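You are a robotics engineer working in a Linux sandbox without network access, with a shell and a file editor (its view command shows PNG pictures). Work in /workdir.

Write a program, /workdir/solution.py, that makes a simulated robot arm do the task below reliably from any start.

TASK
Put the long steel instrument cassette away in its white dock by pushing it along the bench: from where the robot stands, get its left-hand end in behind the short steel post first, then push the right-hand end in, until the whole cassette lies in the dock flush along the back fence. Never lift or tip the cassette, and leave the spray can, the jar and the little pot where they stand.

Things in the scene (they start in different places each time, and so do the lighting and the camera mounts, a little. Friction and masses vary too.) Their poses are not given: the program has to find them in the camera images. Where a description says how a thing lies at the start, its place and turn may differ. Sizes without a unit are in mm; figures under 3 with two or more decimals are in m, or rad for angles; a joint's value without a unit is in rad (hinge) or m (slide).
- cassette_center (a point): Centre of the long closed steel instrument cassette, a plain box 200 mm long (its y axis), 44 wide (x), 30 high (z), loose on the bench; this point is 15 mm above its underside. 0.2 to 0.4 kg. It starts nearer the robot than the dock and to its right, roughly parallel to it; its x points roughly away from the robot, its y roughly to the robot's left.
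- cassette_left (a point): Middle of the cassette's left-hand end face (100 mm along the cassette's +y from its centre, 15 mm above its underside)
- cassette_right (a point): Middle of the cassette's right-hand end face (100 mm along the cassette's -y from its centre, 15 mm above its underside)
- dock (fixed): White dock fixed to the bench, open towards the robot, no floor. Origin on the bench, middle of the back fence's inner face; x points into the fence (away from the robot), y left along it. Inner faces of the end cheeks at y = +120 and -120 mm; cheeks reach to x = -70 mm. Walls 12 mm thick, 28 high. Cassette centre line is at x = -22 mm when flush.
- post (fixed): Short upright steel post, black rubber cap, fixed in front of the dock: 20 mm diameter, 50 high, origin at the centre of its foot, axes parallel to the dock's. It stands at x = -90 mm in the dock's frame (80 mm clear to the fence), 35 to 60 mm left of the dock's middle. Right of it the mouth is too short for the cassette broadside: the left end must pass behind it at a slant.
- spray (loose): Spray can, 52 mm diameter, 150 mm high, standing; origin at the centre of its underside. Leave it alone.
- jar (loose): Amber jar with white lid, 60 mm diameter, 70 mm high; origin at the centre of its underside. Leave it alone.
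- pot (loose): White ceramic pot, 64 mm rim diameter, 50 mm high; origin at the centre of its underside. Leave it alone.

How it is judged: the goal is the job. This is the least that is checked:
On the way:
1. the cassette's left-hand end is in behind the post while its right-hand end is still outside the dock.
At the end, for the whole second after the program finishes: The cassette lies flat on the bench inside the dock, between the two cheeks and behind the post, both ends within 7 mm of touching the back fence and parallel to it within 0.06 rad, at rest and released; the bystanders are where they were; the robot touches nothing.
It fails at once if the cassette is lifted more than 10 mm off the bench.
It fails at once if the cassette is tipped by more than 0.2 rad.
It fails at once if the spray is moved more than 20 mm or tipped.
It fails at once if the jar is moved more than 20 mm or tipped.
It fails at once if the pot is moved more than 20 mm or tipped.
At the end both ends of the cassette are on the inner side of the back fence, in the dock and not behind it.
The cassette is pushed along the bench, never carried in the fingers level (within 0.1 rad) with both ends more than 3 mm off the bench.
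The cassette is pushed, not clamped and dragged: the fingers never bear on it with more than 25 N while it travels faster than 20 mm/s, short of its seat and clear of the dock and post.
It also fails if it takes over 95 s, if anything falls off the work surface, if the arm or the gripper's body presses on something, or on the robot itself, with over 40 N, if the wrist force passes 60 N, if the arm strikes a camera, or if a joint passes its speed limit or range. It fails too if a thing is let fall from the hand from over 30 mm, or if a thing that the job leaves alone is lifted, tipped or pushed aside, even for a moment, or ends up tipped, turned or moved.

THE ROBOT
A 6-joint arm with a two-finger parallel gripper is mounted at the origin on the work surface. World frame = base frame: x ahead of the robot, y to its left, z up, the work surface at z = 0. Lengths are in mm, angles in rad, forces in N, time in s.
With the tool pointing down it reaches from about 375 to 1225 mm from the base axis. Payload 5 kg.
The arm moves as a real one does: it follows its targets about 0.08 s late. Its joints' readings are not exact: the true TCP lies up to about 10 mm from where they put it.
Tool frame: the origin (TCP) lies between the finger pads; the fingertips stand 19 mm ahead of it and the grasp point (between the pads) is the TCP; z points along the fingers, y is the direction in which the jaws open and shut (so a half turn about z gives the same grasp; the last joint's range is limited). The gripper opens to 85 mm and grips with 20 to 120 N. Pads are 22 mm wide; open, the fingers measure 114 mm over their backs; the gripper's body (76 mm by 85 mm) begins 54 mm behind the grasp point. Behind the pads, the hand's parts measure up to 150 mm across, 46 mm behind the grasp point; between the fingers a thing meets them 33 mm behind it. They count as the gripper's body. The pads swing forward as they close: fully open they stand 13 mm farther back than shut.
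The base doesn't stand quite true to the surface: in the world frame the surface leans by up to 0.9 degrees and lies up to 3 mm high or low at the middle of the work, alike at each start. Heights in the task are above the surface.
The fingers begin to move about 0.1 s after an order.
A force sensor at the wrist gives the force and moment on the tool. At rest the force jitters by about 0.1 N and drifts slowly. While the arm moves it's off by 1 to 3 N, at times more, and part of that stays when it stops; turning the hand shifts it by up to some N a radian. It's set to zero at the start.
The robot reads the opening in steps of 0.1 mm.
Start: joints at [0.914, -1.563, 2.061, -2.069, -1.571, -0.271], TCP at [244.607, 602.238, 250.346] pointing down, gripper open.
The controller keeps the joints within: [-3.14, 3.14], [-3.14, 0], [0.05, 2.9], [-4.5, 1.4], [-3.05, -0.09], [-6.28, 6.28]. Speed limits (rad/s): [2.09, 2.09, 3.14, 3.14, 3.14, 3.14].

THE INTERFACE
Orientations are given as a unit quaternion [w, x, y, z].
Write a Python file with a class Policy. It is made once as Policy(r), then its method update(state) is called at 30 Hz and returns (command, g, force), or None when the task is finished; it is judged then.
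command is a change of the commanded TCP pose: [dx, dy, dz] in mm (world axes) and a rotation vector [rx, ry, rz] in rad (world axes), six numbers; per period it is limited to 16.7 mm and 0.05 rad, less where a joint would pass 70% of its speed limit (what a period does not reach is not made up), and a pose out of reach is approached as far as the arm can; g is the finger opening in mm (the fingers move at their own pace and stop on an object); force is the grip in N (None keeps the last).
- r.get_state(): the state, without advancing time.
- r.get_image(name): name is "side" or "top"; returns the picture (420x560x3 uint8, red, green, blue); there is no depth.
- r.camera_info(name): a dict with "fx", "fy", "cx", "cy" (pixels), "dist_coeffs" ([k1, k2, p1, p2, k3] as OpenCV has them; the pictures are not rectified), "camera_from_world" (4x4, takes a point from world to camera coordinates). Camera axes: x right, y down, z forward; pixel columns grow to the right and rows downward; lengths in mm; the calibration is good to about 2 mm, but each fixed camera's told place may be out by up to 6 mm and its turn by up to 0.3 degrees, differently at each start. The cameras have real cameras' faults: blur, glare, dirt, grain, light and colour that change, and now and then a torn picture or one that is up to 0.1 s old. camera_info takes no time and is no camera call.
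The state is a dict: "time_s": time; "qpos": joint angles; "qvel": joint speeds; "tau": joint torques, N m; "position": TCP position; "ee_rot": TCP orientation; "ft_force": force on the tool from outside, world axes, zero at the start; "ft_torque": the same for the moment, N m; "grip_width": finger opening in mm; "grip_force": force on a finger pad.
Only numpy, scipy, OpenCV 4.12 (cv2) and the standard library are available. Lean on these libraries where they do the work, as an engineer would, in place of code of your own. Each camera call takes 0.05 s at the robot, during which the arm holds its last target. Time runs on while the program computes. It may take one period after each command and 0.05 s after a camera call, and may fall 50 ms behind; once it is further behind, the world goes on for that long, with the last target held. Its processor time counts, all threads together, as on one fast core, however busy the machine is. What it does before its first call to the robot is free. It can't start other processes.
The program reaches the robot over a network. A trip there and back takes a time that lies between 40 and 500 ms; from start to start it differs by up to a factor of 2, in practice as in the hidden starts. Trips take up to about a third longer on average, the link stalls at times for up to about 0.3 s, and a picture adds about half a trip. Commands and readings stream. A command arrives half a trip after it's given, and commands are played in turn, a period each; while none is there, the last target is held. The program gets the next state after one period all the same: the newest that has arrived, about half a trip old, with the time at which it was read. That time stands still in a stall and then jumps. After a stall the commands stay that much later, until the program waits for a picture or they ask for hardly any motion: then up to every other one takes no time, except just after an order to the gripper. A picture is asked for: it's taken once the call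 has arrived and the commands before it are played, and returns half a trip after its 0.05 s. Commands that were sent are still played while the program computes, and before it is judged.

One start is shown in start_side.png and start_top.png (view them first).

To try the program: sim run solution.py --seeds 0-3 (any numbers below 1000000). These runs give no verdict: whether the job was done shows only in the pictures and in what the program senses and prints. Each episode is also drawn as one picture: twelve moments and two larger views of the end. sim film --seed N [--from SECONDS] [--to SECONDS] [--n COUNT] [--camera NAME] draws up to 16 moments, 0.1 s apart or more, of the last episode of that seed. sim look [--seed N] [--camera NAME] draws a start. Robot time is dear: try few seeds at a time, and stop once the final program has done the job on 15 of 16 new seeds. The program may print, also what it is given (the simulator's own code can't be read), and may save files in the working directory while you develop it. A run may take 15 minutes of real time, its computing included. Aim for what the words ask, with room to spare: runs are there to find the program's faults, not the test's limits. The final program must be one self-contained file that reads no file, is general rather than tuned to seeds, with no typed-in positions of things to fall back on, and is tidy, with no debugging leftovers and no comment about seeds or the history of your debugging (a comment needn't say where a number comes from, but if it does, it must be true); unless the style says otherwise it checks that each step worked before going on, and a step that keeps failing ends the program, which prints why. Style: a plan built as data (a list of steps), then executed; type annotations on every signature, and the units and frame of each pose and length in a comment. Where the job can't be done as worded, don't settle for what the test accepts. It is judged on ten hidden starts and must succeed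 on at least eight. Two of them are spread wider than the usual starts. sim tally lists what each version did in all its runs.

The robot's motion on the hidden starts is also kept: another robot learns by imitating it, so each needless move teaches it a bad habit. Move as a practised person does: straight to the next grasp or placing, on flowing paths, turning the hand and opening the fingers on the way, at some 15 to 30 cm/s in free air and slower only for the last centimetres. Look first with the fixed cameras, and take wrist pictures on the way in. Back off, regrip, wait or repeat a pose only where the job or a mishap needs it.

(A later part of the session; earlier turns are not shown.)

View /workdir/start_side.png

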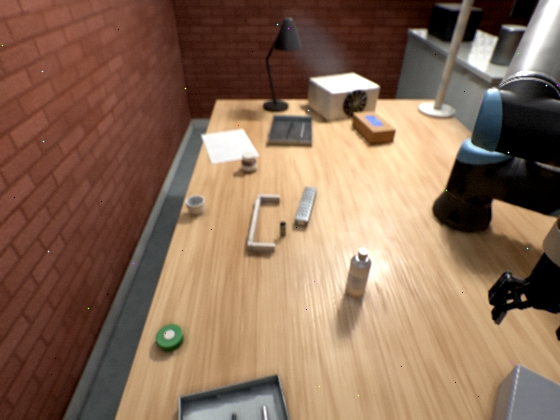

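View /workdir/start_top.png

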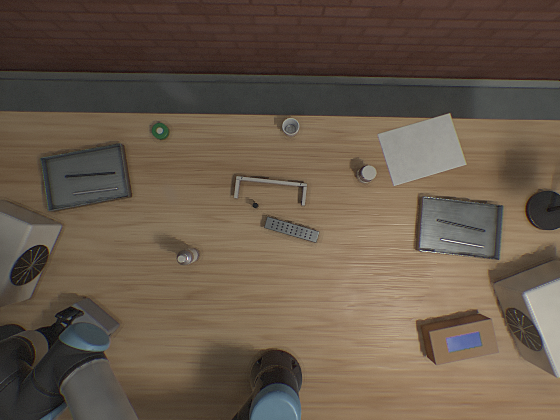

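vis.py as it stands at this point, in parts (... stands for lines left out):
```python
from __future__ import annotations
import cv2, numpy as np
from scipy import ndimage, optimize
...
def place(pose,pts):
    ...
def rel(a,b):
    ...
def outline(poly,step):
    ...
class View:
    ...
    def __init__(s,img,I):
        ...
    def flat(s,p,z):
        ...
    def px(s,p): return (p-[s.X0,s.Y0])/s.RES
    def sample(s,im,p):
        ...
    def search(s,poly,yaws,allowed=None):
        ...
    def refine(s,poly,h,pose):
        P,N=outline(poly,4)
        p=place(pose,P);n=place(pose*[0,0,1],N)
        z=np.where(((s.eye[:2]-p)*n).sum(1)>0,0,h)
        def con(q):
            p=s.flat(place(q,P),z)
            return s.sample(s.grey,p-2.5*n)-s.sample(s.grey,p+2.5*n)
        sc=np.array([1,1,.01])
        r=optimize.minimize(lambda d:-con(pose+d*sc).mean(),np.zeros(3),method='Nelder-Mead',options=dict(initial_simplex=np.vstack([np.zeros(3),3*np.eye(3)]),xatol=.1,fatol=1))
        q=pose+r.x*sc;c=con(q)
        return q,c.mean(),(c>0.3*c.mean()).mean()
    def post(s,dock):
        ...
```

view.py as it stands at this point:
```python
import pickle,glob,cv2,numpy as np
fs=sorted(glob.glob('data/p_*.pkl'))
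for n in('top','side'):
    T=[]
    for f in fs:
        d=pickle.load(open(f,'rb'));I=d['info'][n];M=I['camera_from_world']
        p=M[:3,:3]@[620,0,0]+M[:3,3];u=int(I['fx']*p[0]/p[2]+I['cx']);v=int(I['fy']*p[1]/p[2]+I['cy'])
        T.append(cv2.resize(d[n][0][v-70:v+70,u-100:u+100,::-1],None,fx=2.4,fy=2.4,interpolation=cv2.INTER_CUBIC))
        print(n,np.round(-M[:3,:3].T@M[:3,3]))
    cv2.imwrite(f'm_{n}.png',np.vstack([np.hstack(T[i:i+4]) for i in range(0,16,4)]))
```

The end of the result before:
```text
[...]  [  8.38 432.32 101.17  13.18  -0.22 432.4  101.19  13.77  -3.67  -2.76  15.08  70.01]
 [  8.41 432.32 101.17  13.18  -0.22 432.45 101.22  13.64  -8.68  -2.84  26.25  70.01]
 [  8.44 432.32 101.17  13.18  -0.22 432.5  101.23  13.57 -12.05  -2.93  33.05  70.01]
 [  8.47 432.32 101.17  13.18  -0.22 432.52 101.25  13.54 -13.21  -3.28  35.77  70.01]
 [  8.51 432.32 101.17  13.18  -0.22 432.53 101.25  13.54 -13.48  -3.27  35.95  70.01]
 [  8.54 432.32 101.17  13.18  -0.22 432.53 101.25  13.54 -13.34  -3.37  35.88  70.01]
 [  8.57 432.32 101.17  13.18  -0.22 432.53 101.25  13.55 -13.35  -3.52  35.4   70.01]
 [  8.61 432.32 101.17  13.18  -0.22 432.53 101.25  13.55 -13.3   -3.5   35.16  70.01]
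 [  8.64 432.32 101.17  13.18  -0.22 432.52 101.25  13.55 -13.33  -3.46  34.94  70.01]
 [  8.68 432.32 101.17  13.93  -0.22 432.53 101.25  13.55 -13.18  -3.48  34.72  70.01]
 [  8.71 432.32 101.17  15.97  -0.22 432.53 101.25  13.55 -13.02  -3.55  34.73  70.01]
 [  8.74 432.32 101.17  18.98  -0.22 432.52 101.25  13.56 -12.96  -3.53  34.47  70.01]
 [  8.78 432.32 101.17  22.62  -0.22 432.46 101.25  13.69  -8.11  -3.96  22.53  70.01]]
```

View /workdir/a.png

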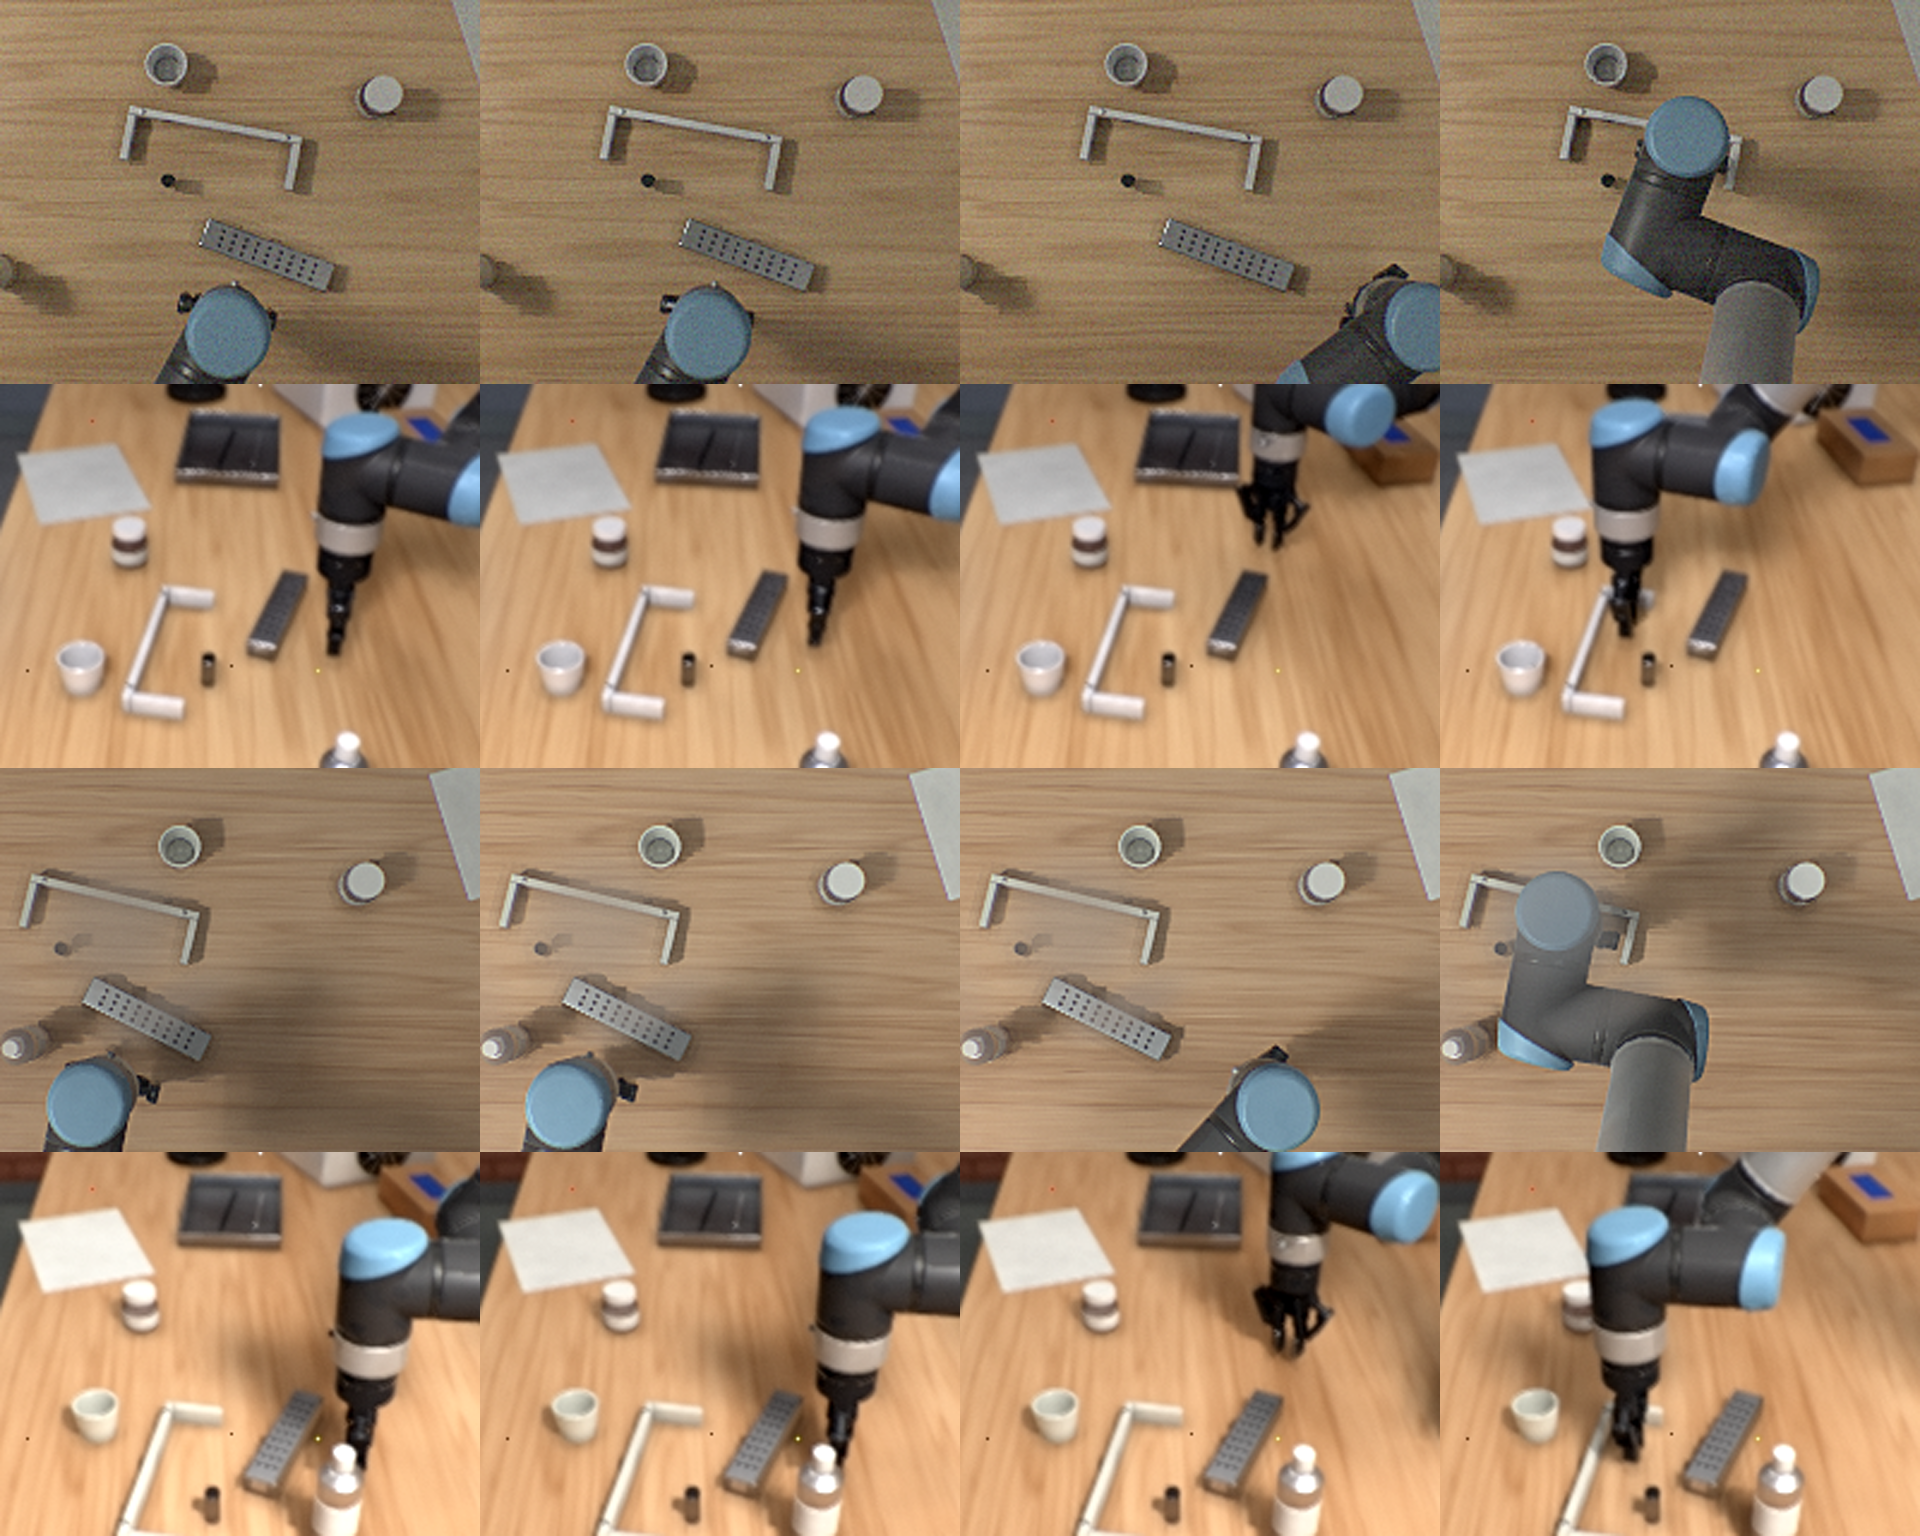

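```bash
cd /workdir; cat > solution.py <<'E'
"""Push the instrument cassette into its dock, left-hand end first.

The cassette is never gripped. The two fingertips stand apart against one of its faces,
so that it follows the hand both in place and in turn. There are three pushes:
  slant   on the long side, until the left end points at the gap behind the post;
  thread  on the right end face, until the left end is behind the post;
  seat    on the long side again, until the fence pushes back.
The top camera checks each push. The same picture shows where the fingers really were,
which takes out the disagreement between the camera and the arm's joint readings.

Units: mm, rad, N, s. A pose is [x, y, yaw] on the bench. A hand state is
[x, y, fingertip height, yaw of the tool's x axis, finger opening]. Frames:
  world     the robot's base frame;
  dock      origin in the middle of the fence's inner face, x into the fence, y left;
  cassette  origin in its centre, x across it away from the robot, y to its left end.
"""

from collections.abc import Callable, Generator, Iterator
from dataclasses import dataclass
from typing import Any

import cv2
import numpy as np
from scipy import interpolate, ndimage, optimize
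from scipy.spatial.transform import Rotation

cv2.setNumThreads(1)

Array = np.ndarray
Command = tuple[list[float], float, float]
Motion = Generator[Command, None, None]

# Shapes, mm. Outlines run anticlockwise; boxes are [x, y, half x, half y].
HALF_WIDTH, HALF_LENGTH, CASSETTE_HEIGHT = 22.0, 100.0, 30.0
CASSETTE = np.array([[1, 1], [-1, 1], [-1, -1], [1, -1]]) * [HALF_WIDTH, HALF_LENGTH]  # cassette frame
CASSETTE_BOX = np.array([0.0, 0.0, HALF_WIDTH, HALF_LENGTH])  # cassette frame
DOCK = np.array([[12.0, 132], [-70, 132], [-70, 120], [0, 120],
                 [0, -120], [-70, -120], [-70, -132], [12, -132]])  # dock frame
FENCE = np.array([6.0, 0, 6, 132])  # dock frame
CHEEKS = np.array([[-29.0, 126, 41, 6], [-29, -126, 41, 6]])  # dock frame
DOCK_HEIGHT = 28.0
MOUTH_X = -70.0  # dock frame: the tips of the cheeks
POST_X, POST_Y_RANGE = -90.0, (28.0, 68.0)  # dock frame
POST_RADIUS, POST_HEIGHT = 10.0, 50.0

# The hand, mm.
PAD_HALF_WIDTH = 11.0
TIP_AHEAD, TIP_SWING, FULL_OPENING = 19.0, 13.0, 85.0
ARM_OUTLINE = ((30, 50), (90, 70), (180, 50), (280, 55), (380, 55))  # (height, radius) over the TCP
PUSH_HEIGHT = 14.0  # fingertips, world z: about half way up the cassette
TRAVEL_HEIGHT = 200.0  # fingertips, world z: clear over the spray can
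STANDOFF = 22.0  # gap from the fingers to a face before a push

# Motion.
PERIOD = 1 / 30  # s
AIR_SPEED, NEAR_SPEED, PUSH_SPEED, CREEP_SPEED = 280.0, 170.0, 80.0, 2.5  # mm/s
ACCELERATION = 600.0  # mm/s^2
TURN_LEVER = 125.0  # mm of path that a radian of hand turn counts for
GRIP_FORCE = 20.0  # N; the fingers hold nothing
BLOCKED_FORCE, SEATED_FORCE = 14.0, 5.0  # N
CREEP_GAP, CREEP_REACH = 3.0, 12.0  # mm: where the slow seating begins, and how far it may go

# Planning and checks.
AXLE_Y = 65.0  # mm, cassette frame: the point that does not drift sideways in an end push
WISHED_CLEARANCE, LEAST_CLEARANCE = 16.0, 3.0  # mm
FLUSH_GAP = 4.0  # mm
LARGEST_OFFSET = 25.0  # mm between the camera's and the arm's idea of a place
TRIES = 3


class Failure(Exception):
    """The job cannot go on; the message says why."""


class Blocked(Exception):
    """The hand met more force than pushing the cassette takes."""


# ---------------------------------------------------------------- plane geometry

def place(pose: Array, points: Array) -> Array:
    """Points (n, 2) given in the frame of pose (..., 3), in its parent frame: (..., n, 2)."""
    c, s = np.cos(pose[..., 2:3]), np.sin(pose[..., 2:3])
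    x, y = points[..., 0], points[..., 1]
    return np.stack([pose[..., 0:1] + c * x - s * y, pose[..., 1:2] + s * x + c * y], -1)


def invert(pose: Array) -> Array:
    """The parent frame as seen from pose (..., 3)."""
    back = -pose[..., 2:3]
    turn = np.concatenate([np.zeros_like(pose[..., :2]), back], -1)
    return np.concatenate([place(turn, -pose[..., None, :2])[..., 0, :], back], -1)


def compose(outer: Array, inner: Array) -> Array:
    """Poses inner (..., 3), given in the frame of outer (..., 3), in outer's parent frame."""
    position = place(outer, inner[..., None, :2])[..., 0, :]
    return np.concatenate([position, outer[..., 2:3] + inner[..., 2:3]], -1)


def heading(yaw: float | Array) -> Array:
    """Unit vectors (..., 2) at the given yaw."""
    return np.stack([np.cos(yaw), np.sin(yaw)], -1)


def box_distance(points: Array, box: Array) -> Array:
    """Signed distance, mm, from points (..., 2) to an axis-parallel box in the same frame."""
    excess = np.abs(points - box[:2]) - box[2:]
    return np.linalg.norm(np.maximum(excess, 0), axis=-1) + np.minimum(excess.max(-1), 0)


def edge_samples(outline: Array) -> tuple[Array, Array]:
    """Points about 4 mm apart along an outline and their outward normals, in its frame."""
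    points, normals = [], []
    for start, edge in zip(outline, np.roll(outline, -1, 0) - outline):
        length = np.linalg.norm(edge)
        count = int(length / 4)
        points.append(start + np.outer((np.arange(count) + 0.5) / count, edge))
        normals.append(np.tile([edge[1], -edge[0]], (count, 1)) / length)
    return np.vstack(points), np.vstack(normals)


# ---------------------------------------------------------------- seeing

class TopView:
    """A top-camera picture, resampled on a world grid at the height of the dock's top."""

    ORIGIN = np.array([280.0, -460.0])  # mm, world: the grid covers the bench ahead of the robot
    SIZE = (330, 460)  # cells along world x and y
    CELL = 2.0  # mm
    EDGE_REACH = 2.5  # mm to either side of an edge at which its contrast is read

    def __init__(self, image: Array, info: dict[str, Any]) -> None:
        extrinsic = np.asarray(info["camera_from_world"])
        self.eye = np.linalg.inv(extrinsic)[:3, 3]  # mm, world
        intrinsic = np.array([[info["fx"], 0, info["cx"]], [0, info["fy"], info["cy"]], [0, 0, 1]])
        world_from_grid = np.array([[self.CELL, 0, self.ORIGIN[0]], [0, self.CELL, self.ORIGIN[1]],
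                                    [0, 0, DOCK_HEIGHT], [0, 0, 1]])
        maps = cv2.initUndistortRectifyMap(
            intrinsic, np.asarray(info["dist_coeffs"]), np.linalg.inv(extrinsic[:3] @ world_from_grid),
            np.eye(3), self.SIZE, cv2.CV_32FC1)
        rgb = cv2.remap(image.astype(np.float32), *maps, cv2.INTER_LINEAR)
        red, green, blue = cv2.split(cv2.GaussianBlur(rgb, (0, 0), 1) + 10)
        self.greyness = np.log(blue / red)  # high on steel and white, low on wood, lit or shaded
        self.brightness = np.log(red + green + blue)
        self.usable = np.ones_like(red)

    def cells(self, points: Array, height: float | Array = DOCK_HEIGHT) -> Array:
        """Grid coordinates at which world points (..., 2) at the given height appear."""
        scale = np.asarray((self.eye[2] - DOCK_HEIGHT) / (self.eye[2] - height))[..., None]
        return (self.eye[:2] + (points - self.eye[:2]) * scale - self.ORIGIN) / self.CELL

    @staticmethod
    def read(layer: Array, cells: Array) -> Array:
        """A layer's values at grid coordinates (..., 2)."""
        return ndimage.map_coordinates(layer, [cells[..., 1], cells[..., 0]], order=1, mode="nearest")

    def ignore(self, outline: Array, height: float) -> None:
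        """Leave a prism on the bench (outline in the world frame) out of later fits."""
        for level in (0.0, height / 2, height):
            corners = np.round(self.cells(outline, level)).astype(np.int32)
            cv2.fillPoly(self.usable, [corners], 0)
            cv2.polylines(self.usable, [corners], True, 0, 3)

    def ignore_disc(self, centre: Array, radius: float, height: float) -> None:
        """Leave an upright cylinder (centre in the world frame) out of later fits."""
        self.ignore(centre + radius * heading(np.linspace(0, 2 * np.pi, 16, endpoint=False)), height)

    def search(self, outline: Array, around: Array, reach: Array) -> Array:
        """Rough world pose of a grey outline, within reach [x, y, yaw] of the world pose around."""
        step = 2 * self.CELL
        low = outline.min(0) - 3 * step
        width, height = np.ceil((np.ptp(outline, axis=0) + 6 * step) / step).astype(int) + 1
        template = np.zeros((height, width), np.float32)
        cv2.fillPoly(template, [np.round((outline - low) / step * 16).astype(np.int32)], 1, shift=4)
        template = cv2.GaussianBlur(template, (0, 0), 1)
        size = tuple(int(n) for n in [width, height] + 2 * reach[:2] / step)
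        corner = low - reach[:2]
        found = []
        for turn in np.arange(-reach[2], reach[2], 0.05):
            frame = around + [0, 0, turn]
            zero, x, y = self.cells(place(frame, corner + step * np.array([[0, 0], [1, 0], [0, 1]])))
            window = cv2.warpAffine(self.greyness, np.column_stack([x - zero, y - zero, zero]), size,
                                    flags=cv2.WARP_INVERSE_MAP | cv2.INTER_LINEAR,
                                    borderMode=cv2.BORDER_REFLECT)
            _, score, _, at = cv2.minMaxLoc(cv2.matchTemplate(window, template, cv2.TM_CCOEFF_NORMED))
            found.append((score, compose(frame, np.append(step * np.array(at) - reach[:2], 0))))
        return max(found, key=lambda entry: entry[0])[1]

    def fit(self, outline: Array, height: float, guess: Array, reach: Array) -> Array | None:
        """World pose of a grey prism within reach [x, y, yaw] of guess; None if it isn't there."""
        points, normals = edge_samples(outline)
        outward = place(guess * [0, 0, 1], normals)
        side_in_view = np.sum((self.eye[:2] - place(guess, points)) * outward, -1) > 0
        levels = np.where(side_in_view, 0.0, height)
        across = outward * self.EDGE_REACH / self.CELL

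        def contrast(poses: Array) -> tuple[Array, Array]:
            at = self.cells(place(poses, points), levels)
            step = self.read(self.greyness, at - across) - self.read(self.greyness, at + across)
            return step, self.read(self.usable, at + across)

        def score(changes: Array) -> Array:
            step, usable = contrast(compose(guess, changes * unit))
            return np.sum(step * usable, -1)

        unit = np.array([1.0, 1.0, 0.01])
        axes = [np.arange(-(n // 5), n // 5 + 1) * 5 for n in reach / unit]
        grid = np.stack(np.meshgrid(*axes), -1).reshape(-1, 3)
        start = grid[np.argmax(score(grid))]
        best = optimize.minimize(
            lambda change: -score(change), start, method="Nelder-Mead",
            options={"initial_simplex": start + 2 * np.eye(4, 3), "xatol": 0.15, "fatol": np.inf})
        pose = compose(guess, best.x * unit)
        step, usable = contrast(pose)
        step = step[usable > 0.5]
        if len(step) < 20 or np.median(step) < 0.02 or np.mean(step > 0.2 * np.median(step)) < 0.8:
            return None
        return pose

    def find_post(self, dock: Array) -> Array | None:
        """The post's dark cap, [x, y] in the dock frame, given the dock's world pose."""
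        along = np.arange(*POST_Y_RANGE, 0.5)
        places = np.column_stack([np.full_like(along, POST_X), along])
        centres = self.cells(place(dock, places), POST_HEIGHT)[:, None]
        ring = heading(np.linspace(0, 2 * np.pi, 16, endpoint=False)) * POST_RADIUS / self.CELL
        darkness = (np.median(self.read(self.brightness, centres + 1.4 * ring), 1)
                    - np.mean(self.read(self.brightness, centres + 0.6 * ring), 1))
        return places[np.argmax(darkness)] if darkness.max() > 0.05 else None


# ---------------------------------------------------------------- planning the pushes
# All poses here are cassette poses in the dock frame; a track is (n, 3) of them.

TRACK = np.linspace(0, 1, 21)


def roll(start: Array, yaws: Array, length: float, direction: float) -> Array:
    """Track of a frame that takes the yaws in turn and moves length mm along its own direction."""
    steps = heading((yaws[1:] + yaws[:-1]) / 2 + direction) * length / (len(yaws) - 1)
    return np.column_stack([start[:2] + np.vstack([[0, 0], np.cumsum(steps, 0)]), yaws])


def side_track(start: Array, left: float, right: float) -> Array:
    """A push on the long side that moves the left and the right end by the given mm."""
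    turn = (right - left) / (2 * HALF_LENGTH)
    return roll(start, start[2] + turn * TRACK, (left + right) / 2, 0.0)


def end_track(start: Array, length: float, early_bend: float, late_bend: float) -> Array:
    """A push of length mm on the right end face; the bends are in rad per m."""
    axle = np.array([0, AXLE_Y, 0])
    turns = length / 1000 * (early_bend * TRACK + (late_bend - early_bend) * TRACK ** 2 / 2)
    return compose(roll(compose(start, axle), start[2] + turns, length, np.pi / 2), -axle)


def seat_track(start: Array, gap: float = 0.0) -> Array:
    """The push on the long side that ends parallel to the fence and gap mm short of it."""
    length = (-HALF_WIDTH - gap - start[0]) / np.sinc(start[2] / np.pi)
    return roll(start, start[2] * (1 - TRACK), length, 0.0)


def clearances(track: Array, post: Array, walls: list[Array], tail: float = 0.0) -> Array:
    """Gaps, mm, to the post and the walls along a track; tail mm of fingers follow the right end."""
    body = CASSETTE_BOX + [0, -tail / 2, 0, tail / 2]
    to_points = box_distance(place(invert(track), np.vstack([post, DOCK[5:7]])), body)
    corners = place(track, CASSETTE)
    return np.concatenate([to_points[:, 0] - POST_RADIUS, to_points[:, 1:].min(1),
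                           *(box_distance(corners, wall).min(1) for wall in walls)])


@dataclass(frozen=True)
class Route:
    """The tracks that take the cassette to the seating push, and the least gap on the way, mm."""
    slant: Array
    thread: Array
    clearance: float


def plan_route(start: Array, post: Array, may_slant: bool) -> Route:
    """The short, gently bent route from start that keeps best clear of the post and the dock."""
    walls = [FENCE, *CHEEKS]

    def lay_out(values: Array) -> tuple[Array, Array, Array, Array]:
        slant = side_track(start, *(values[3:] if may_slant else (0.0, 0.0)))
        thread = end_track(slant[-1], *values[:3])
        seat = seat_track(thread[-1])
        gaps = [clearances(thread, post, walls, 2 * PAD_HALF_WIDTH), clearances(seat, post, walls[1:])]
        if may_slant:
            gaps.append(clearances(slant, post, walls))
        return slant, thread, seat, np.concatenate(gaps)

    def faults(values: Array) -> Array:
        _, thread, seat, gaps = lay_out(values)
        crowding = np.maximum(WISHED_CLEARANCE - gaps, 0)
        return np.concatenate([crowding ** 2 / WISHED_CLEARANCE, 0.5 * values[1:3],
                               [0.3 * seat[-1, 1], 20 * (thread[-1, 2] + 0.36)]])

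    # Thread length, its two bends, and how far the slanting push moves the left and right end.
    count = 5 if may_slant else 3
    guess = np.array([max(-start[1], 1.0), 0.0, 0.0, 100.0, 10.0])[:count]
    low, high = np.array([[0, -4, -4, 0, 0], [300, 4, 4, 250, 200]])[:, :count]
    values = optimize.least_squares(faults, np.minimum(guess, high), bounds=(low, high), ftol=1e-2,
                                    x_scale=np.array([10, 1, 1, 10, 10])[:count], max_nfev=25).x
    slant, thread, _, gaps = lay_out(values)
    return Route(slant, thread, float(gaps.min()))


# ---------------------------------------------------------------- hand paths

@dataclass(frozen=True)
class Contact:
    """Where the hand stands to push: its pose in the cassette frame and its opening, mm."""
    pose: Array
    opening: float

    def hand(self, cassette: Array, back: float = 0.0, aside: float = 0.0) -> Array:
        """Hand states for cassette poses (..., 3), back mm off the face and aside mm to the left."""
        pose = compose(cassette, compose(self.pose, np.array([-back, aside, 0.0])))
        return np.insert(pose, [2, 3], [PUSH_HEIGHT, self.opening], axis=-1)


SIDE_LEFT = Contact(np.array([-HALF_WIDTH - PAD_HALF_WIDTH, 15.0, 0.0]), 64.0)
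RIGHT_END = Contact(np.array([0.0, -HALF_LENGTH - PAD_HALF_WIDTH, np.pi / 2]), 22.0)
SIDE_RIGHT = Contact(np.array([-HALF_WIDTH - PAD_HALF_WIDTH, -40.0, 0.0]), 50.0)


def curve(controls: list[Array], speed: float) -> Array:
    """A smooth path from the first to the last of some hand states: rows of [state, mm/s]."""
    degree = min(2, len(controls) - 1)
    knots = np.pad(np.linspace(0, 1, len(controls) - degree + 1), degree, "edge")
    states = interpolate.BSpline(knots, np.array(controls), degree)(np.linspace(0, 1, 40 * len(controls)))
    return at_speed(states, speed)


def at_speed(states: Array, speed: float) -> Array:
    """Hand states (n, 5) as a path: rows of [state, mm/s]."""
    return np.column_stack([states, np.full(len(states), speed)])


def raised(state: Array, height: float) -> Array:
    """The hand state with the fingertips at another world height, mm."""
    return np.array([state[0], state[1], height, state[3], state[4]])


def set_points(path: Array) -> Array:
    """One hand state per period along a path, from rest to rest, slowing for its bends."""
    metric = np.array([1, 1, 1, TURN_LEVER])
    arc = np.append(0, np.cumsum(np.linalg.norm(np.diff(path[:, :4], axis=0) * metric, axis=1)))
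    distinct = np.append(True, np.diff(arc) > 1e-9)
    if arc[-1] < 0.1:
        return path[-1:, :5]
    along, step = np.linspace(0, arc[-1], int(arc[-1] / 2) + 4, retstep=True)
    path = interpolate.make_interp_spline(arc[distinct], path[distinct], k=1)(along)
    bend = np.linalg.norm(np.diff(path[:, :3], 2, axis=0), axis=1) / step ** 2
    limit = np.pad(np.minimum(path[1:-1, 5] ** 2, 2 * ACCELERATION / (bend + 1e-9)), 1)
    speed = np.sqrt(np.min(limit + 2 * ACCELERATION * np.abs(along[:, None] - along), axis=1))
    times = np.append(0, np.cumsum(2 * step / (speed[1:] + speed[:-1])))
    ticks = np.clip(np.arange(-1, times[-1] / PERIOD + 2) * PERIOD, 0, times[-1])
    states = interpolate.make_interp_spline(times, path[:, :5], k=1)(ticks)
    return ndimage.uniform_filter1d(states, 3, axis=0, mode="nearest")[1:]


def tcp_above_tips(opening: float) -> float:
    """Height of the TCP over the fingertips, mm: they swing back as the fingers open."""
    return TIP_AHEAD - TIP_SWING * (opening / FULL_OPENING) ** 2


# ---------------------------------------------------------------- the job

@dataclass(frozen=True)
class Step:
    """A motion, and a check that names what is still wrong after it (None if nothing is)."""
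    name: str
    act: Callable[[], Motion]
    check: Callable[[], str | None]


class Policy:
    """Finds the dock, the post and the cassette, then runs the plan, one command a period."""

    def __init__(self, r: Any) -> None:
        self.robot = r
        self.plan = [
            Step("slant the cassette", self.slant, self.check_slanted),
            Step("thread its left end behind the post", self.thread, self.check_threaded),
            Step("push its right end home", self.seat, self.check_seated),
        ]
        self.state: dict[str, Any] = {}
        self.target = np.zeros(5)  # commanded hand state, world frame as the arm reads it
        self.offset = np.zeros(2)  # mm, world: the hand's place to the camera less that to the arm
        self.dock = np.zeros(3)  # world frame as the camera sees it
        self.post = np.zeros(2)  # dock frame
        self.cassette = np.zeros(3)  # dock frame: last seen, or where the last push should leave it
        self.route: Route | None = None
        self.beside: Contact | None = None  # the face at which the hand waits, if it is down
        self.commands = self.run()

    def update(self, state: dict[str, Any]) -> Command | None:
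        self.state = state
        return next(self.commands, None)

    def run(self) -> Iterator[Command]:
        """Execute the plan; a step is tried again while its check finds a fault."""
        tool_x = Rotation.from_quat(self.state["ee_rot"], scalar_first=True).apply([1, 0, 0])
        x, y, z = self.state["position"]
        self.target = np.array([x, y, z - tcp_above_tips(FULL_OPENING),
                                np.arctan2(tool_x[1], tool_x[0]), FULL_OPENING])
        try:
            self.survey()
            for step in self.plan:
                for _ in range(TRIES):
                    try:
                        yield from step.act()
                    except Blocked:
                        print(f"{step.name}: blocked, backing off to look")
                        yield from self.stand_clear()
                    fault = step.check()
                    if fault is None:
                        break
                    print(f"{step.name}: {fault}")
                else:
                    raise Failure(f"could not {step.name} in {TRIES} tries")
            print("Done: the cassette lies flush in its dock.")
        except Failure as failure:
            print(f"Stopped: {failure}.")

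    # ------------------------------------------------------------ steps

    def slant(self) -> Motion:
        """Push the long side until the cassette points at the gap, and go round to its right end."""
        self.route = plan_route(self.cassette, self.post, may_slant=True)
        if self.route.clearance < 0:
            raise Failure("no route past the post from where the cassette lies")
        track = self.route.slant
        end = track[-1]
        leave = curve([SIDE_LEFT.hand(end), SIDE_LEFT.hand(end, 20, -5), *self.corner(end),
                       RIGHT_END.hand(end, STANDOFF + 8)], NEAR_SPEED)
        yield from self.follow(self.approach(SIDE_LEFT), at_speed(SIDE_LEFT.hand(track), PUSH_SPEED), leave)
        self.cassette, self.beside = end, RIGHT_END
        yield from self.look(pushed=SIDE_LEFT)

    def check_slanted(self) -> str | None:
        self.route = plan_route(self.cassette, self.post, may_slant=False)
        if self.route.clearance < LEAST_CLEARANCE:
            return f"it would pass with only {self.route.clearance:.0f} mm to spare"
        return None

    def thread(self) -> Motion:
        """Push the right end face, steering the left end in between the post and the fence."""
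        if not np.allclose(self.route.thread[0], self.cassette):
            self.route = plan_route(self.cassette, self.post, may_slant=False)
        track = self.route.thread
        yield from self.follow(self.approach(RIGHT_END), at_speed(RIGHT_END.hand(track), PUSH_SPEED))
        self.cassette, self.beside = track[-1], RIGHT_END
        yield from self.hold(3)
        yield from self.look(pushed=RIGHT_END)

    def check_threaded(self) -> str | None:
        left_end = place(self.cassette, np.array([[0, HALF_LENGTH]]))[0]
        if np.any(left_end < self.post + POST_RADIUS):
            return "the left end is not behind the post"
        if clearances(seat_track(self.cassette), self.post, [CHEEKS[1]])[len(TRACK):].min() < LEAST_CLEARANCE:
            return "the right end would catch on the cheek"
        return None

    def seat(self) -> Motion:
        """Swing the right end in, feel for the fence, and take the hand away."""
        track = seat_track(self.cassette, CREEP_GAP)
        yield from self.follow(self.approach(SIDE_RIGHT), at_speed(SIDE_RIGHT.hand(track), PUSH_SPEED))
        self.cassette = compose(track[-1], np.array([CREEP_GAP, 0, 0]))
        yield from self.creep()
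        yield from self.stand_clear()

    def check_seated(self) -> str | None:
        corners = place(self.cassette, CASSETTE)
        gap = -corners[[0, 3], 0].min()
        if gap > FLUSH_GAP:
            return f"an end is {gap:.0f} mm off the fence"
        return None

    # ------------------------------------------------------------ moving

    def hand(self) -> Array:
        """The commanded hand state in the dock frame."""
        pose = compose(invert(self.dock), self.target[[0, 1, 3]] + np.append(self.offset, 0))
        return np.insert(pose, [2, 3], self.target[[2, 4]])

    @staticmethod
    def corner(cassette: Array) -> list[Array]:
        """Hand states, dock frame, that lead from the long side round the near right corner."""
        poses = compose(cassette, np.array([[-72.0, -105.0, 0.55], [-38.0, -152.0, 1.25]]))
        return list(np.insert(poses, [2, 3], [PUSH_HEIGHT, RIGHT_END.opening], axis=1))

    def approach(self, contact: Contact) -> Array:
        """The path, dock frame, from where the hand is until the fingers touch at contact."""
        here, touch = self.hand(), contact.hand(self.cassette)
        near = contact.hand(self.cassette, STANDOFF / 2)
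        behind = contact.hand(self.cassette, STANDOFF + 12)
        if self.beside is contact:
            gap = np.linalg.norm((touch - here)[:2])
            return curve([here, contact.hand(self.cassette, gap / 3), touch], PUSH_SPEED)
        if self.beside is RIGHT_END:
            leave = RIGHT_END.hand(self.cassette, STANDOFF, 3)
            path = curve([here, leave, *self.corner(self.cassette)[::-1],
                          contact.hand(self.cassette, STANDOFF + 5, -3), near], NEAR_SPEED)
        else:
            above = raised(behind, min(here[2], TRAVEL_HEIGHT))
            share = min(100 / np.linalg.norm((here - above)[:2]), 0.5)
            path = curve([here, above + share * (here - above), above, raised(behind, 70), behind, near],
                         AIR_SPEED)
        return np.vstack([path, curve([near, touch], PUSH_SPEED)])

    def command(self, target: Array) -> Command:
        """The command that takes the hand to a state in the arm's world frame."""
        change = target - self.target
        change[2] += tcp_above_tips(target[4]) - tcp_above_tips(self.target[4])
        self.target = target
        return [*change[:3], 0.0, 0.0, change[3]], float(target[4]), GRIP_FORCE

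    def hold(self, periods: int) -> Motion:
        """Let the arm catch up with its target."""
        for _ in range(periods):
            yield self.command(self.target)

    def follow(self, *paths: Array, guarded: bool = True) -> Motion:
        """Run paths (dock frame) as one motion; if guarded, retrace it a little when blocked."""
        path = np.vstack(paths)
        path[:, [0, 1, 3]] = compose(self.dock, path[:, [0, 1, 3]]) - np.append(self.offset, 0)
        states = set_points(path)
        free = np.array(self.state["ft_force"])
        for index, state in enumerate(states):
            if guarded and np.linalg.norm(self.state["ft_force"] - free) > BLOCKED_FORCE:
                for earlier in states[:index][::-2][1:8]:
                    yield self.command(earlier)
                raise Blocked
            yield self.command(state)

    def creep(self) -> Motion:
        """Push slowly towards the fence until it pushes back."""
        inward = heading(self.dock[2])
        step = np.append(inward * CREEP_SPEED * PERIOD, np.zeros(3))
        start = self.target
        free = self.state["ft_force"][:2] @ inward
        while free - self.state["ft_force"][:2] @ inward < SEATED_FORCE:
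            if np.linalg.norm(self.target - start) > CREEP_REACH:
                return
            # Readings that lag, as in a stall of the link, must not let the target run ahead.
            lead = (self.target[:2] - self.state["position"][:2]) @ inward
            yield self.command(self.target + step * (lead < 0.8))

    def stand_clear(self) -> Motion:
        """Back the fingers off, rise out of the camera's way, and look."""
        here = self.hand()
        back = here - np.append(12 * heading(here[3]), np.zeros(3))
        away = raised(back, max(here[2], 100)) - [70, 0, 0, 0, 0]
        yield from self.follow(curve([here, back, raised(back, max(here[2], 70)), away], NEAR_SPEED),
                               guarded=False)
        self.beside = None
        yield from self.look()

    # ------------------------------------------------------------ looking

    def view(self, pictures: int) -> TopView:
        """The median of some top pictures, which drops a torn one and calms the grain."""
        images = [self.robot.get_image("top") for _ in range(pictures)]
        return TopView(np.median(images, axis=0), self.robot.camera_info("top"))

    def survey(self) -> None:
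        """Find the dock anywhere in view, then the post and the cassette in front of it."""
        close = np.array([5.0, 5.0, 0.05])
        for _ in range(TRIES):
            view = self.view(3)
            half = np.array(view.SIZE) * view.CELL / 2
            rough = view.search(DOCK, np.append(view.ORIGIN + half, 0), np.append(half - [70, 100], 0.6))
            dock = view.fit(DOCK, DOCK_HEIGHT, rough, close)
            if dock is None:
                continue
            front = compose(dock, np.array([MOUTH_X - 130, -HALF_LENGTH, 0]))
            rough = view.search(CASSETTE, front, np.array([100, 150, 0.7]))
            cassette, post = view.fit(CASSETTE, CASSETTE_HEIGHT, rough, close), view.find_post(dock)
            if cassette is not None and post is not None:
                self.dock, self.post, self.cassette = dock, post, compose(invert(dock), cassette)
                return
        raise Failure("the top camera does not show the dock, the post and the cassette")

    def locate(self, pictures: int, reach: Array) -> Array | None:
        """The cassette's pose, dock frame, within reach [x, y, yaw] of where it should be."""
        view = self.view(pictures)
        view.ignore(place(self.dock, DOCK), DOCK_HEIGHT)
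        view.ignore_disc(place(self.dock, self.post[None])[0], POST_RADIUS, POST_HEIGHT)
        for height, radius in ARM_OUTLINE:
            view.ignore_disc(self.target[:2] + self.offset, radius, self.target[2] + height)
        pose = view.fit(CASSETTE, CASSETTE_HEIGHT, compose(self.dock, self.cassette), reach)
        return None if pose is None else compose(invert(self.dock), pose)

    def look(self, pushed: Contact | None = None) -> Motion:
        """Find the cassette again; after a push, its face also shows where the fingers stopped."""
        seen = self.locate(1, np.array([20, 20, 0.1]))
        if seen is None:
            seen = self.locate(3, np.array([45, 45, 0.3]))
        if seen is None:
            if self.beside is None:
                raise Failure("the top camera has lost the cassette")
            yield from self.stand_clear()
            return
        if pushed is not None:
            normal = heading(self.dock[2] + self.cassette[2] + pushed.pose[2])
            miss = compose(invert(compose(self.cassette, pushed.pose)), compose(seen, pushed.pose))[0]
            if abs(miss) < LARGEST_OFFSET:
                self.offset = self.offset + miss * normal
        self.cassette = seen
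E
cat > offl.py <<'E'
import pickle,glob,time,numpy as np,cv2
import solution as S
np.set_printoptions(precision=2,suppress=True,linewidth=200)
class R:
    def __init__(s,d):s.d=d;s.i=0
    def get_image(s,n):s.i+=1;return s.d[n][s.i%3]
    def camera_info(s,n):return s.d['info'][n]
for f in sorted(glob.glob('data/p_*.pkl')):
    d=pickle.load(open(f,'rb'));p=S.Policy(R(d));t=time.time();p.survey();t1=time.time()
    r=S.plan_route(p.cassette,p.post,True);t2=time.time()
    r2=S.plan_route(r.slant[-1],p.post,False);t3=time.time()
    I=np.array(d['top'],float);tear=np.abs(I-np.median(I,0)).mean((2,3)).max(1)
    print(p.dock,p.cassette,p.post[1],r.slant[-1],r.thread[-1],np.array([r.clearance,r2.clearance,t1-t,t2-t1,t3-t2]),tear)
for py in (35,60):
  for x in(-140,-195):
    print(py,x)
    for th in(-.35,0,.35):
        print(np.array([S.plan_route(np.array([x,y,th]),np.array([-90,py]),True).clearance for y in(-190,-170,-150,-120,-90,-75,-60)]))
E
python3 offl.py
```

```text
[693.29 -13.8   -0.18] [-171.81 -110.32   -0.17] 52.0 [-135.21 -124.19   -0.56] [-65.3  -13.7   -0.83] [-5.72 -6.55  0.3   0.04  0.01] [4.86 5.64 4.14]
[696.32 114.31  -0.22] [-163.95  -91.08   -0.23] 57.0 [-127.97 -107.65   -0.63] [-61.34 -14.98  -0.85] [-5.43 -5.64  0.06  0.04  0.02] [0.91 0.9  6.64]
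[577.34  25.43   0.04] [-158.61 -151.69   -0.01] 44.5 [-121.45 -159.14   -0.39] [-54.74 -20.7   -0.75] [-6.04  4.75  0.12  0.03  0.01] [2.11 8.27 2.32]
[580.91 229.94   0.2 ] [-162.86 -157.57    0.01] 44.0 [-125.19 -164.49   -0.37] [-57.27 -19.11  -0.72] [-5.42  5.72  0.07  0.03  0.01] [ 0.29  5.3  10.04]
[633.06   4.69  -0.1 ] [-177.48  -84.6    -0.12] 43.0 [-125.48 -101.51   -0.5 ] [-80.59 -11.93  -0.66] [-6.45 -5.94  0.06  0.02  0.01] [ 0.93 15.06  0.91]
[695.4   27.51  -0.12] [-156.11 -124.82   -0.11] 55.5 [-115.47 -138.25   -0.53] [-45.08 -25.16  -0.7 ] [-5.9  -4.19  0.09  0.03  0.02] [1.59 4.15 1.68]
[643.73 -22.86  -0.19] [-152.45 -118.5    -0.02] 42.5 [-113.02 -127.29   -0.42] [-63.01 -14.35  -0.84] [-5.52  4.05  0.09  0.06  0.01] [8.6  9.24 9.08]
[622.65  -5.99  -0.05] [-159.48 -150.33    0.16] 48.5 [-115.65 -153.16   -0.29] [-61.11   0.57  -0.34] [7.   7.1  0.09 0.04 0.03] [ 9.38 14.68 10.08]
[710.13   4.52   0.12] [-178.36 -126.86   -0.21] 57.0 [-139.88 -143.23   -0.6 ] [-51.54 -21.43  -0.75] [-5.21 -5.99  0.11  0.05  0.01] [ 9.64  9.89 11.75]
[685.32 102.8    0.12] [-176.41 -124.63   -0.12] 42.5 [-139.22 -136.79   -0.51] [-67.75 -13.01  -0.81] [-5.75 -6.32  0.08  0.04  0.02] [1.94 2.03 6.17]
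[640.16  38.32  -0.16] [-166.69  -89.09   -0.08] 36.0 [-116.98 -102.88   -0.46] [-78.77 -12.48  -0.67] [-6.46  4.3   0.09  0.03  0.01] [1.88 1.64 1.62]
[589.7  -59.21  -0.21] [-150.06 -112.2    -0.01] 57.5 [-109.43 -121.12   -0.43] [-63.63 -14.21  -0.83] [-5.53  2.77  0.08  0.05  0.01] [32.18 25.62 32.47]
[632.08  49.17  -0.14] [-152.55  -95.34    0.02] 38.5 [-108.44 -104.09   -0.41] [-73.96 -17.12  -0.56] [-6.29  5.11  0.07  0.04  0.01] [2.21 1.95 2.07]
[596.81 -89.75   0.17] [-165.73 -117.13   -0.21] 49.5 [-128.31 -133.63   -0.62] [-46.8  -23.87  -0.69] [-4.96 -5.59  0.09  0.04  0.02] [31.85 23.39 29.82]
[696.99 155.06  -0.11] [-152.51  -86.88    0.14] 58.0 [-100.81  -92.95   -0.37] [-62.94   1.56  -0.34] [8.87 8.95 0.07 0.03 0.02] [7.28 6.02 5.92]
[612.19 162.49  -0.2 ] [-166.71  -87.14    0.15] 37.5 [-102.81  -95.68   -0.42] [-59.45  -0.97  -0.35] [4.53 4.43 0.08 0.04 0.01] [7.06 2.24 1.78]
35 -140
[-15.83 -19.89 -20.82  -5.95  -5.19  -5.53  -5.48]
[-21.05 -20.91  -5.6   -4.17  -4.51  -5.98  -9.8 ]
[  2.36   0.33  -1.7   -3.26  -2.07  -6.44 -20.7 ]
35 -195
[ -5.41  -4.61  -5.61  -2.92  -6.68 -20.12 -19.64]
[ -6.4   -6.42  -6.17  -6.35  -6.52  -6.76 -30.9 ]
[-30.44 -30.45 -30.51 -31.88 -30.48 -30.9  -31.27]
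60 -140
[-15.83 -19.89 -20.82  -5.95  -5.19  -5.53  -5.29]
[-21.05 -20.91  -5.6   -4.17  -4.27   9.34   9.36]
[6.17 5.12 3.68 1.17 0.73 1.68 3.37]
60 -195
[ -5.41  -4.61  -5.61  -3.01  -6.57 -20.12 -19.93]
[-6.19 -6.19 -6.33 -6.32 -6.24 -6.44 -6.61]
[-30.37 -30.39 -30.42 -30.47 -31.27 -30.58 -30.59]
```

```bash
cd /workdir; python3 - <<'E'
s=open('solution.py').read()
a=s.index("    def faults(values");b=s.index("    slant, thread, _, gaps = lay_out(values)\n    return Route")
s=s[:a]+'''    def misses(values: Array) -> Array:
        thread = lay_out(values)[1]
        return np.concatenate([(thread[-1] - THREADED) * [1, 1, 100], values[1:3]])

    def crowding(values: Array) -> Array:
        _, thread, gaps = lay_out(values)
        return np.concatenate([np.maximum(WISHED_CLEARANCE - gaps, 0) ** 2 / WISHED_CLEARANCE,
                               (thread[-1] - THREADED) * [0.1, 0.1, 10], values[1:3]])

    # Thread length, its two bends, and how far the slanting push moves the left and right end.
    count = 5 if may_slant else 3
    values, scale, low, high = np.array([[100.0, 0, 0, 100, 10], [10, 1, 1, 10, 10],
                                         [0, -4, -4, 0, 0], [300, 4, 4, 250, 200]])[:, :count]
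    for faults in (misses, crowding):
        values = optimize.least_squares(faults, values, bounds=(low, high), x_scale=scale,
                                        ftol=1e-2, max_nfev=20).x
'''+s[b:]
s=s.replace("slant, thread, _, gaps = lay_out","slant, thread, gaps = lay_out").replace("return slant, thread, seat, np.conc","return slant, thread, np.conc").replace("tuple[Array, Array, Array, Array]","tuple[Array, Array, Array]")
s=s.replace("WISHED_CLEARANCE, LEAST","THREADED = np.array([-63.0, 0.0, -0.35])  # dock frame: about where threading leaves the cassette\nWISHED_CLEARANCE, LEAST",1)
s=s.replace("np.pi / 2]), 22.0)","np.pi / 2]), 16.0)")
open('solution.py','w').write(s)
E
python3 offl.py; python3 - <<'E'
import pickle,glob,cv2,numpy as np
fs=sorted(glob.glob('/workdir/data/p_*.pkl'))
cv2.imwrite('/workdir/a.png',np.vstack([np.hstack(pickle.load(open(fs[i],'rb'))['top'])[...,::-1] for i in (4,11,13)]))
E
```

View /workdir/a.png

```text
[693.29 -13.8   -0.18] [-171.81 -110.32   -0.17] 52.0 [-115.13 -126.52   -0.39] [-62.01   0.84  -0.34] [7.71 7.74 0.22 0.07 0.03] [4.86 5.64 4.14]
[696.32 114.31  -0.22] [-163.95  -91.08   -0.23] 57.0 [-108.82 -108.81   -0.39] [-62.89   1.27  -0.34] [8.74 8.89 0.09 0.06 0.02] [0.91 0.9  6.64]
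[577.34  25.43   0.04] [-158.61 -151.69   -0.01] 44.5 [-123.66 -158.26   -0.36] [-60.82   0.26  -0.35] [6.18 6.   0.17 0.09 0.03] [2.11 8.27 2.32]
[580.91 229.94   0.2 ] [-162.86 -157.57    0.01] 44.0 [-126.01 -164.17   -0.36] [-60.73   0.24  -0.35] [6.07 5.89 0.07 0.08 0.02] [ 0.29  5.3  10.04]
[633.06   4.69  -0.1 ] [-177.48  -84.6    -0.12] 43.0 [-111.55 -104.29   -0.46] [-60.45  -0.26  -0.35] [5.73 5.92 0.08 0.07 0.02] [ 0.93 15.06  0.91]
[695.4   27.51  -0.12] [-156.11 -124.82   -0.11] 55.5 [-117.72 -134.4    -0.38] [-62.67   1.22  -0.34] [8.47 8.59 0.09 0.08 0.03] [1.59 4.15 1.68]
[643.73 -22.86  -0.19] [-152.45 -118.5    -0.02] 42.5 [-114.41 -126.52   -0.4 ] [-60.37  -0.18  -0.35] [5.62 5.5  0.11 0.1  0.03] [8.6  9.24 9.08]
[622.65  -5.99  -0.05] [-159.48 -150.33    0.16] 48.5 [-115.39 -153.24   -0.29] [-61.25   0.37  -0.34] [7.15 7.23 0.11 0.1  0.03] [ 9.38 14.68 10.08]
[710.13   4.52   0.12] [-178.36 -126.86   -0.21] 57.0 [-121.66 -143.9    -0.38] [-62.92   1.4   -0.34] [8.78 8.96 0.11 0.08 0.03] [ 9.64  9.89 11.75]
[685.32 102.8    0.12] [-176.41 -124.63   -0.12] 42.5 [-121.38 -139.62   -0.41] [-60.42  -0.19  -0.35] [5.82 5.54 0.11 0.08 0.03] [1.94 2.03 6.17]
[640.16  38.32  -0.16] [-166.69  -89.09   -0.08] 36.0 [-111.7  -104.63   -0.47] [-59.31  -1.    -0.35] [4.16 4.02 0.08 0.05 0.02] [1.88 1.64 1.62]
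[589.7  -59.21  -0.21] [-150.06 -112.2    -0.01] 57.5 [-110.61 -119.66   -0.37] [-63.02   1.38  -0.34] [8.83 8.99 0.09 0.07 0.02] [32.18 25.62 32.47]
[632.08  49.17  -0.14] [-152.55  -95.34    0.02] 38.5 [-107.66 -104.76   -0.43] [-59.73  -0.74  -0.35] [4.69 4.56 0.09 0.07 0.02] [2.21 1.95 2.07]
[596.81 -89.75   0.17] [-165.73 -117.13   -0.21] 49.5 [-116.19 -132.26   -0.38] [-61.54   0.61  -0.34] [7.1  7.15 0.09 0.07 0.03] [31.85 23.39 29.82]
[696.99 155.06  -0.11] [-152.51  -86.88    0.14] 58.0 [-100.55  -92.97   -0.37] [-63.09   1.31  -0.34] [8.89 9.03 0.11 0.08 0.03] [7.28 6.02 5.92]
[612.19 162.49  -0.2 ] [-166.71  -87.14    0.15] 37.5 [-106.15  -96.22   -0.45] [-59.6   -0.9   -0.35] [4.45 4.38 0.09 0.07 0.03] [7.06 2.24 1.78]
35 -140
[ 4.25  4.26  4.22  4.16  4.09  4.02 -3.98]
[ 4.14  4.12  4.09  4.13  3.87  3.84 -9.88]
[  2.23   0.38  -1.7   -3.28  -2.08  -6.45 -20.52]
35 -195
[4.34 4.32 4.28 4.22 4.15 4.07 4.01]
[4.35 4.3  4.26 4.   3.93 3.95 3.79]
[ 4.23  4.62  4.04  3.93  3.91  3.91 -9.38]
60 -140
[9.59 9.56 9.39 9.35 9.32 9.31 9.3 ]
[9.69 9.66 9.62 9.38 9.3  9.44 9.43]
[6.05 4.87 3.68 1.22 0.74 1.68 3.37]
60 -195
[9.63 9.62 9.58 9.54 9.5  9.48 9.46]
[9.54 9.52 9.49 9.53 9.49 9.46 9.44]
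[9.58 9.58 9.36 9.42 9.47 9.45 9.46]
```

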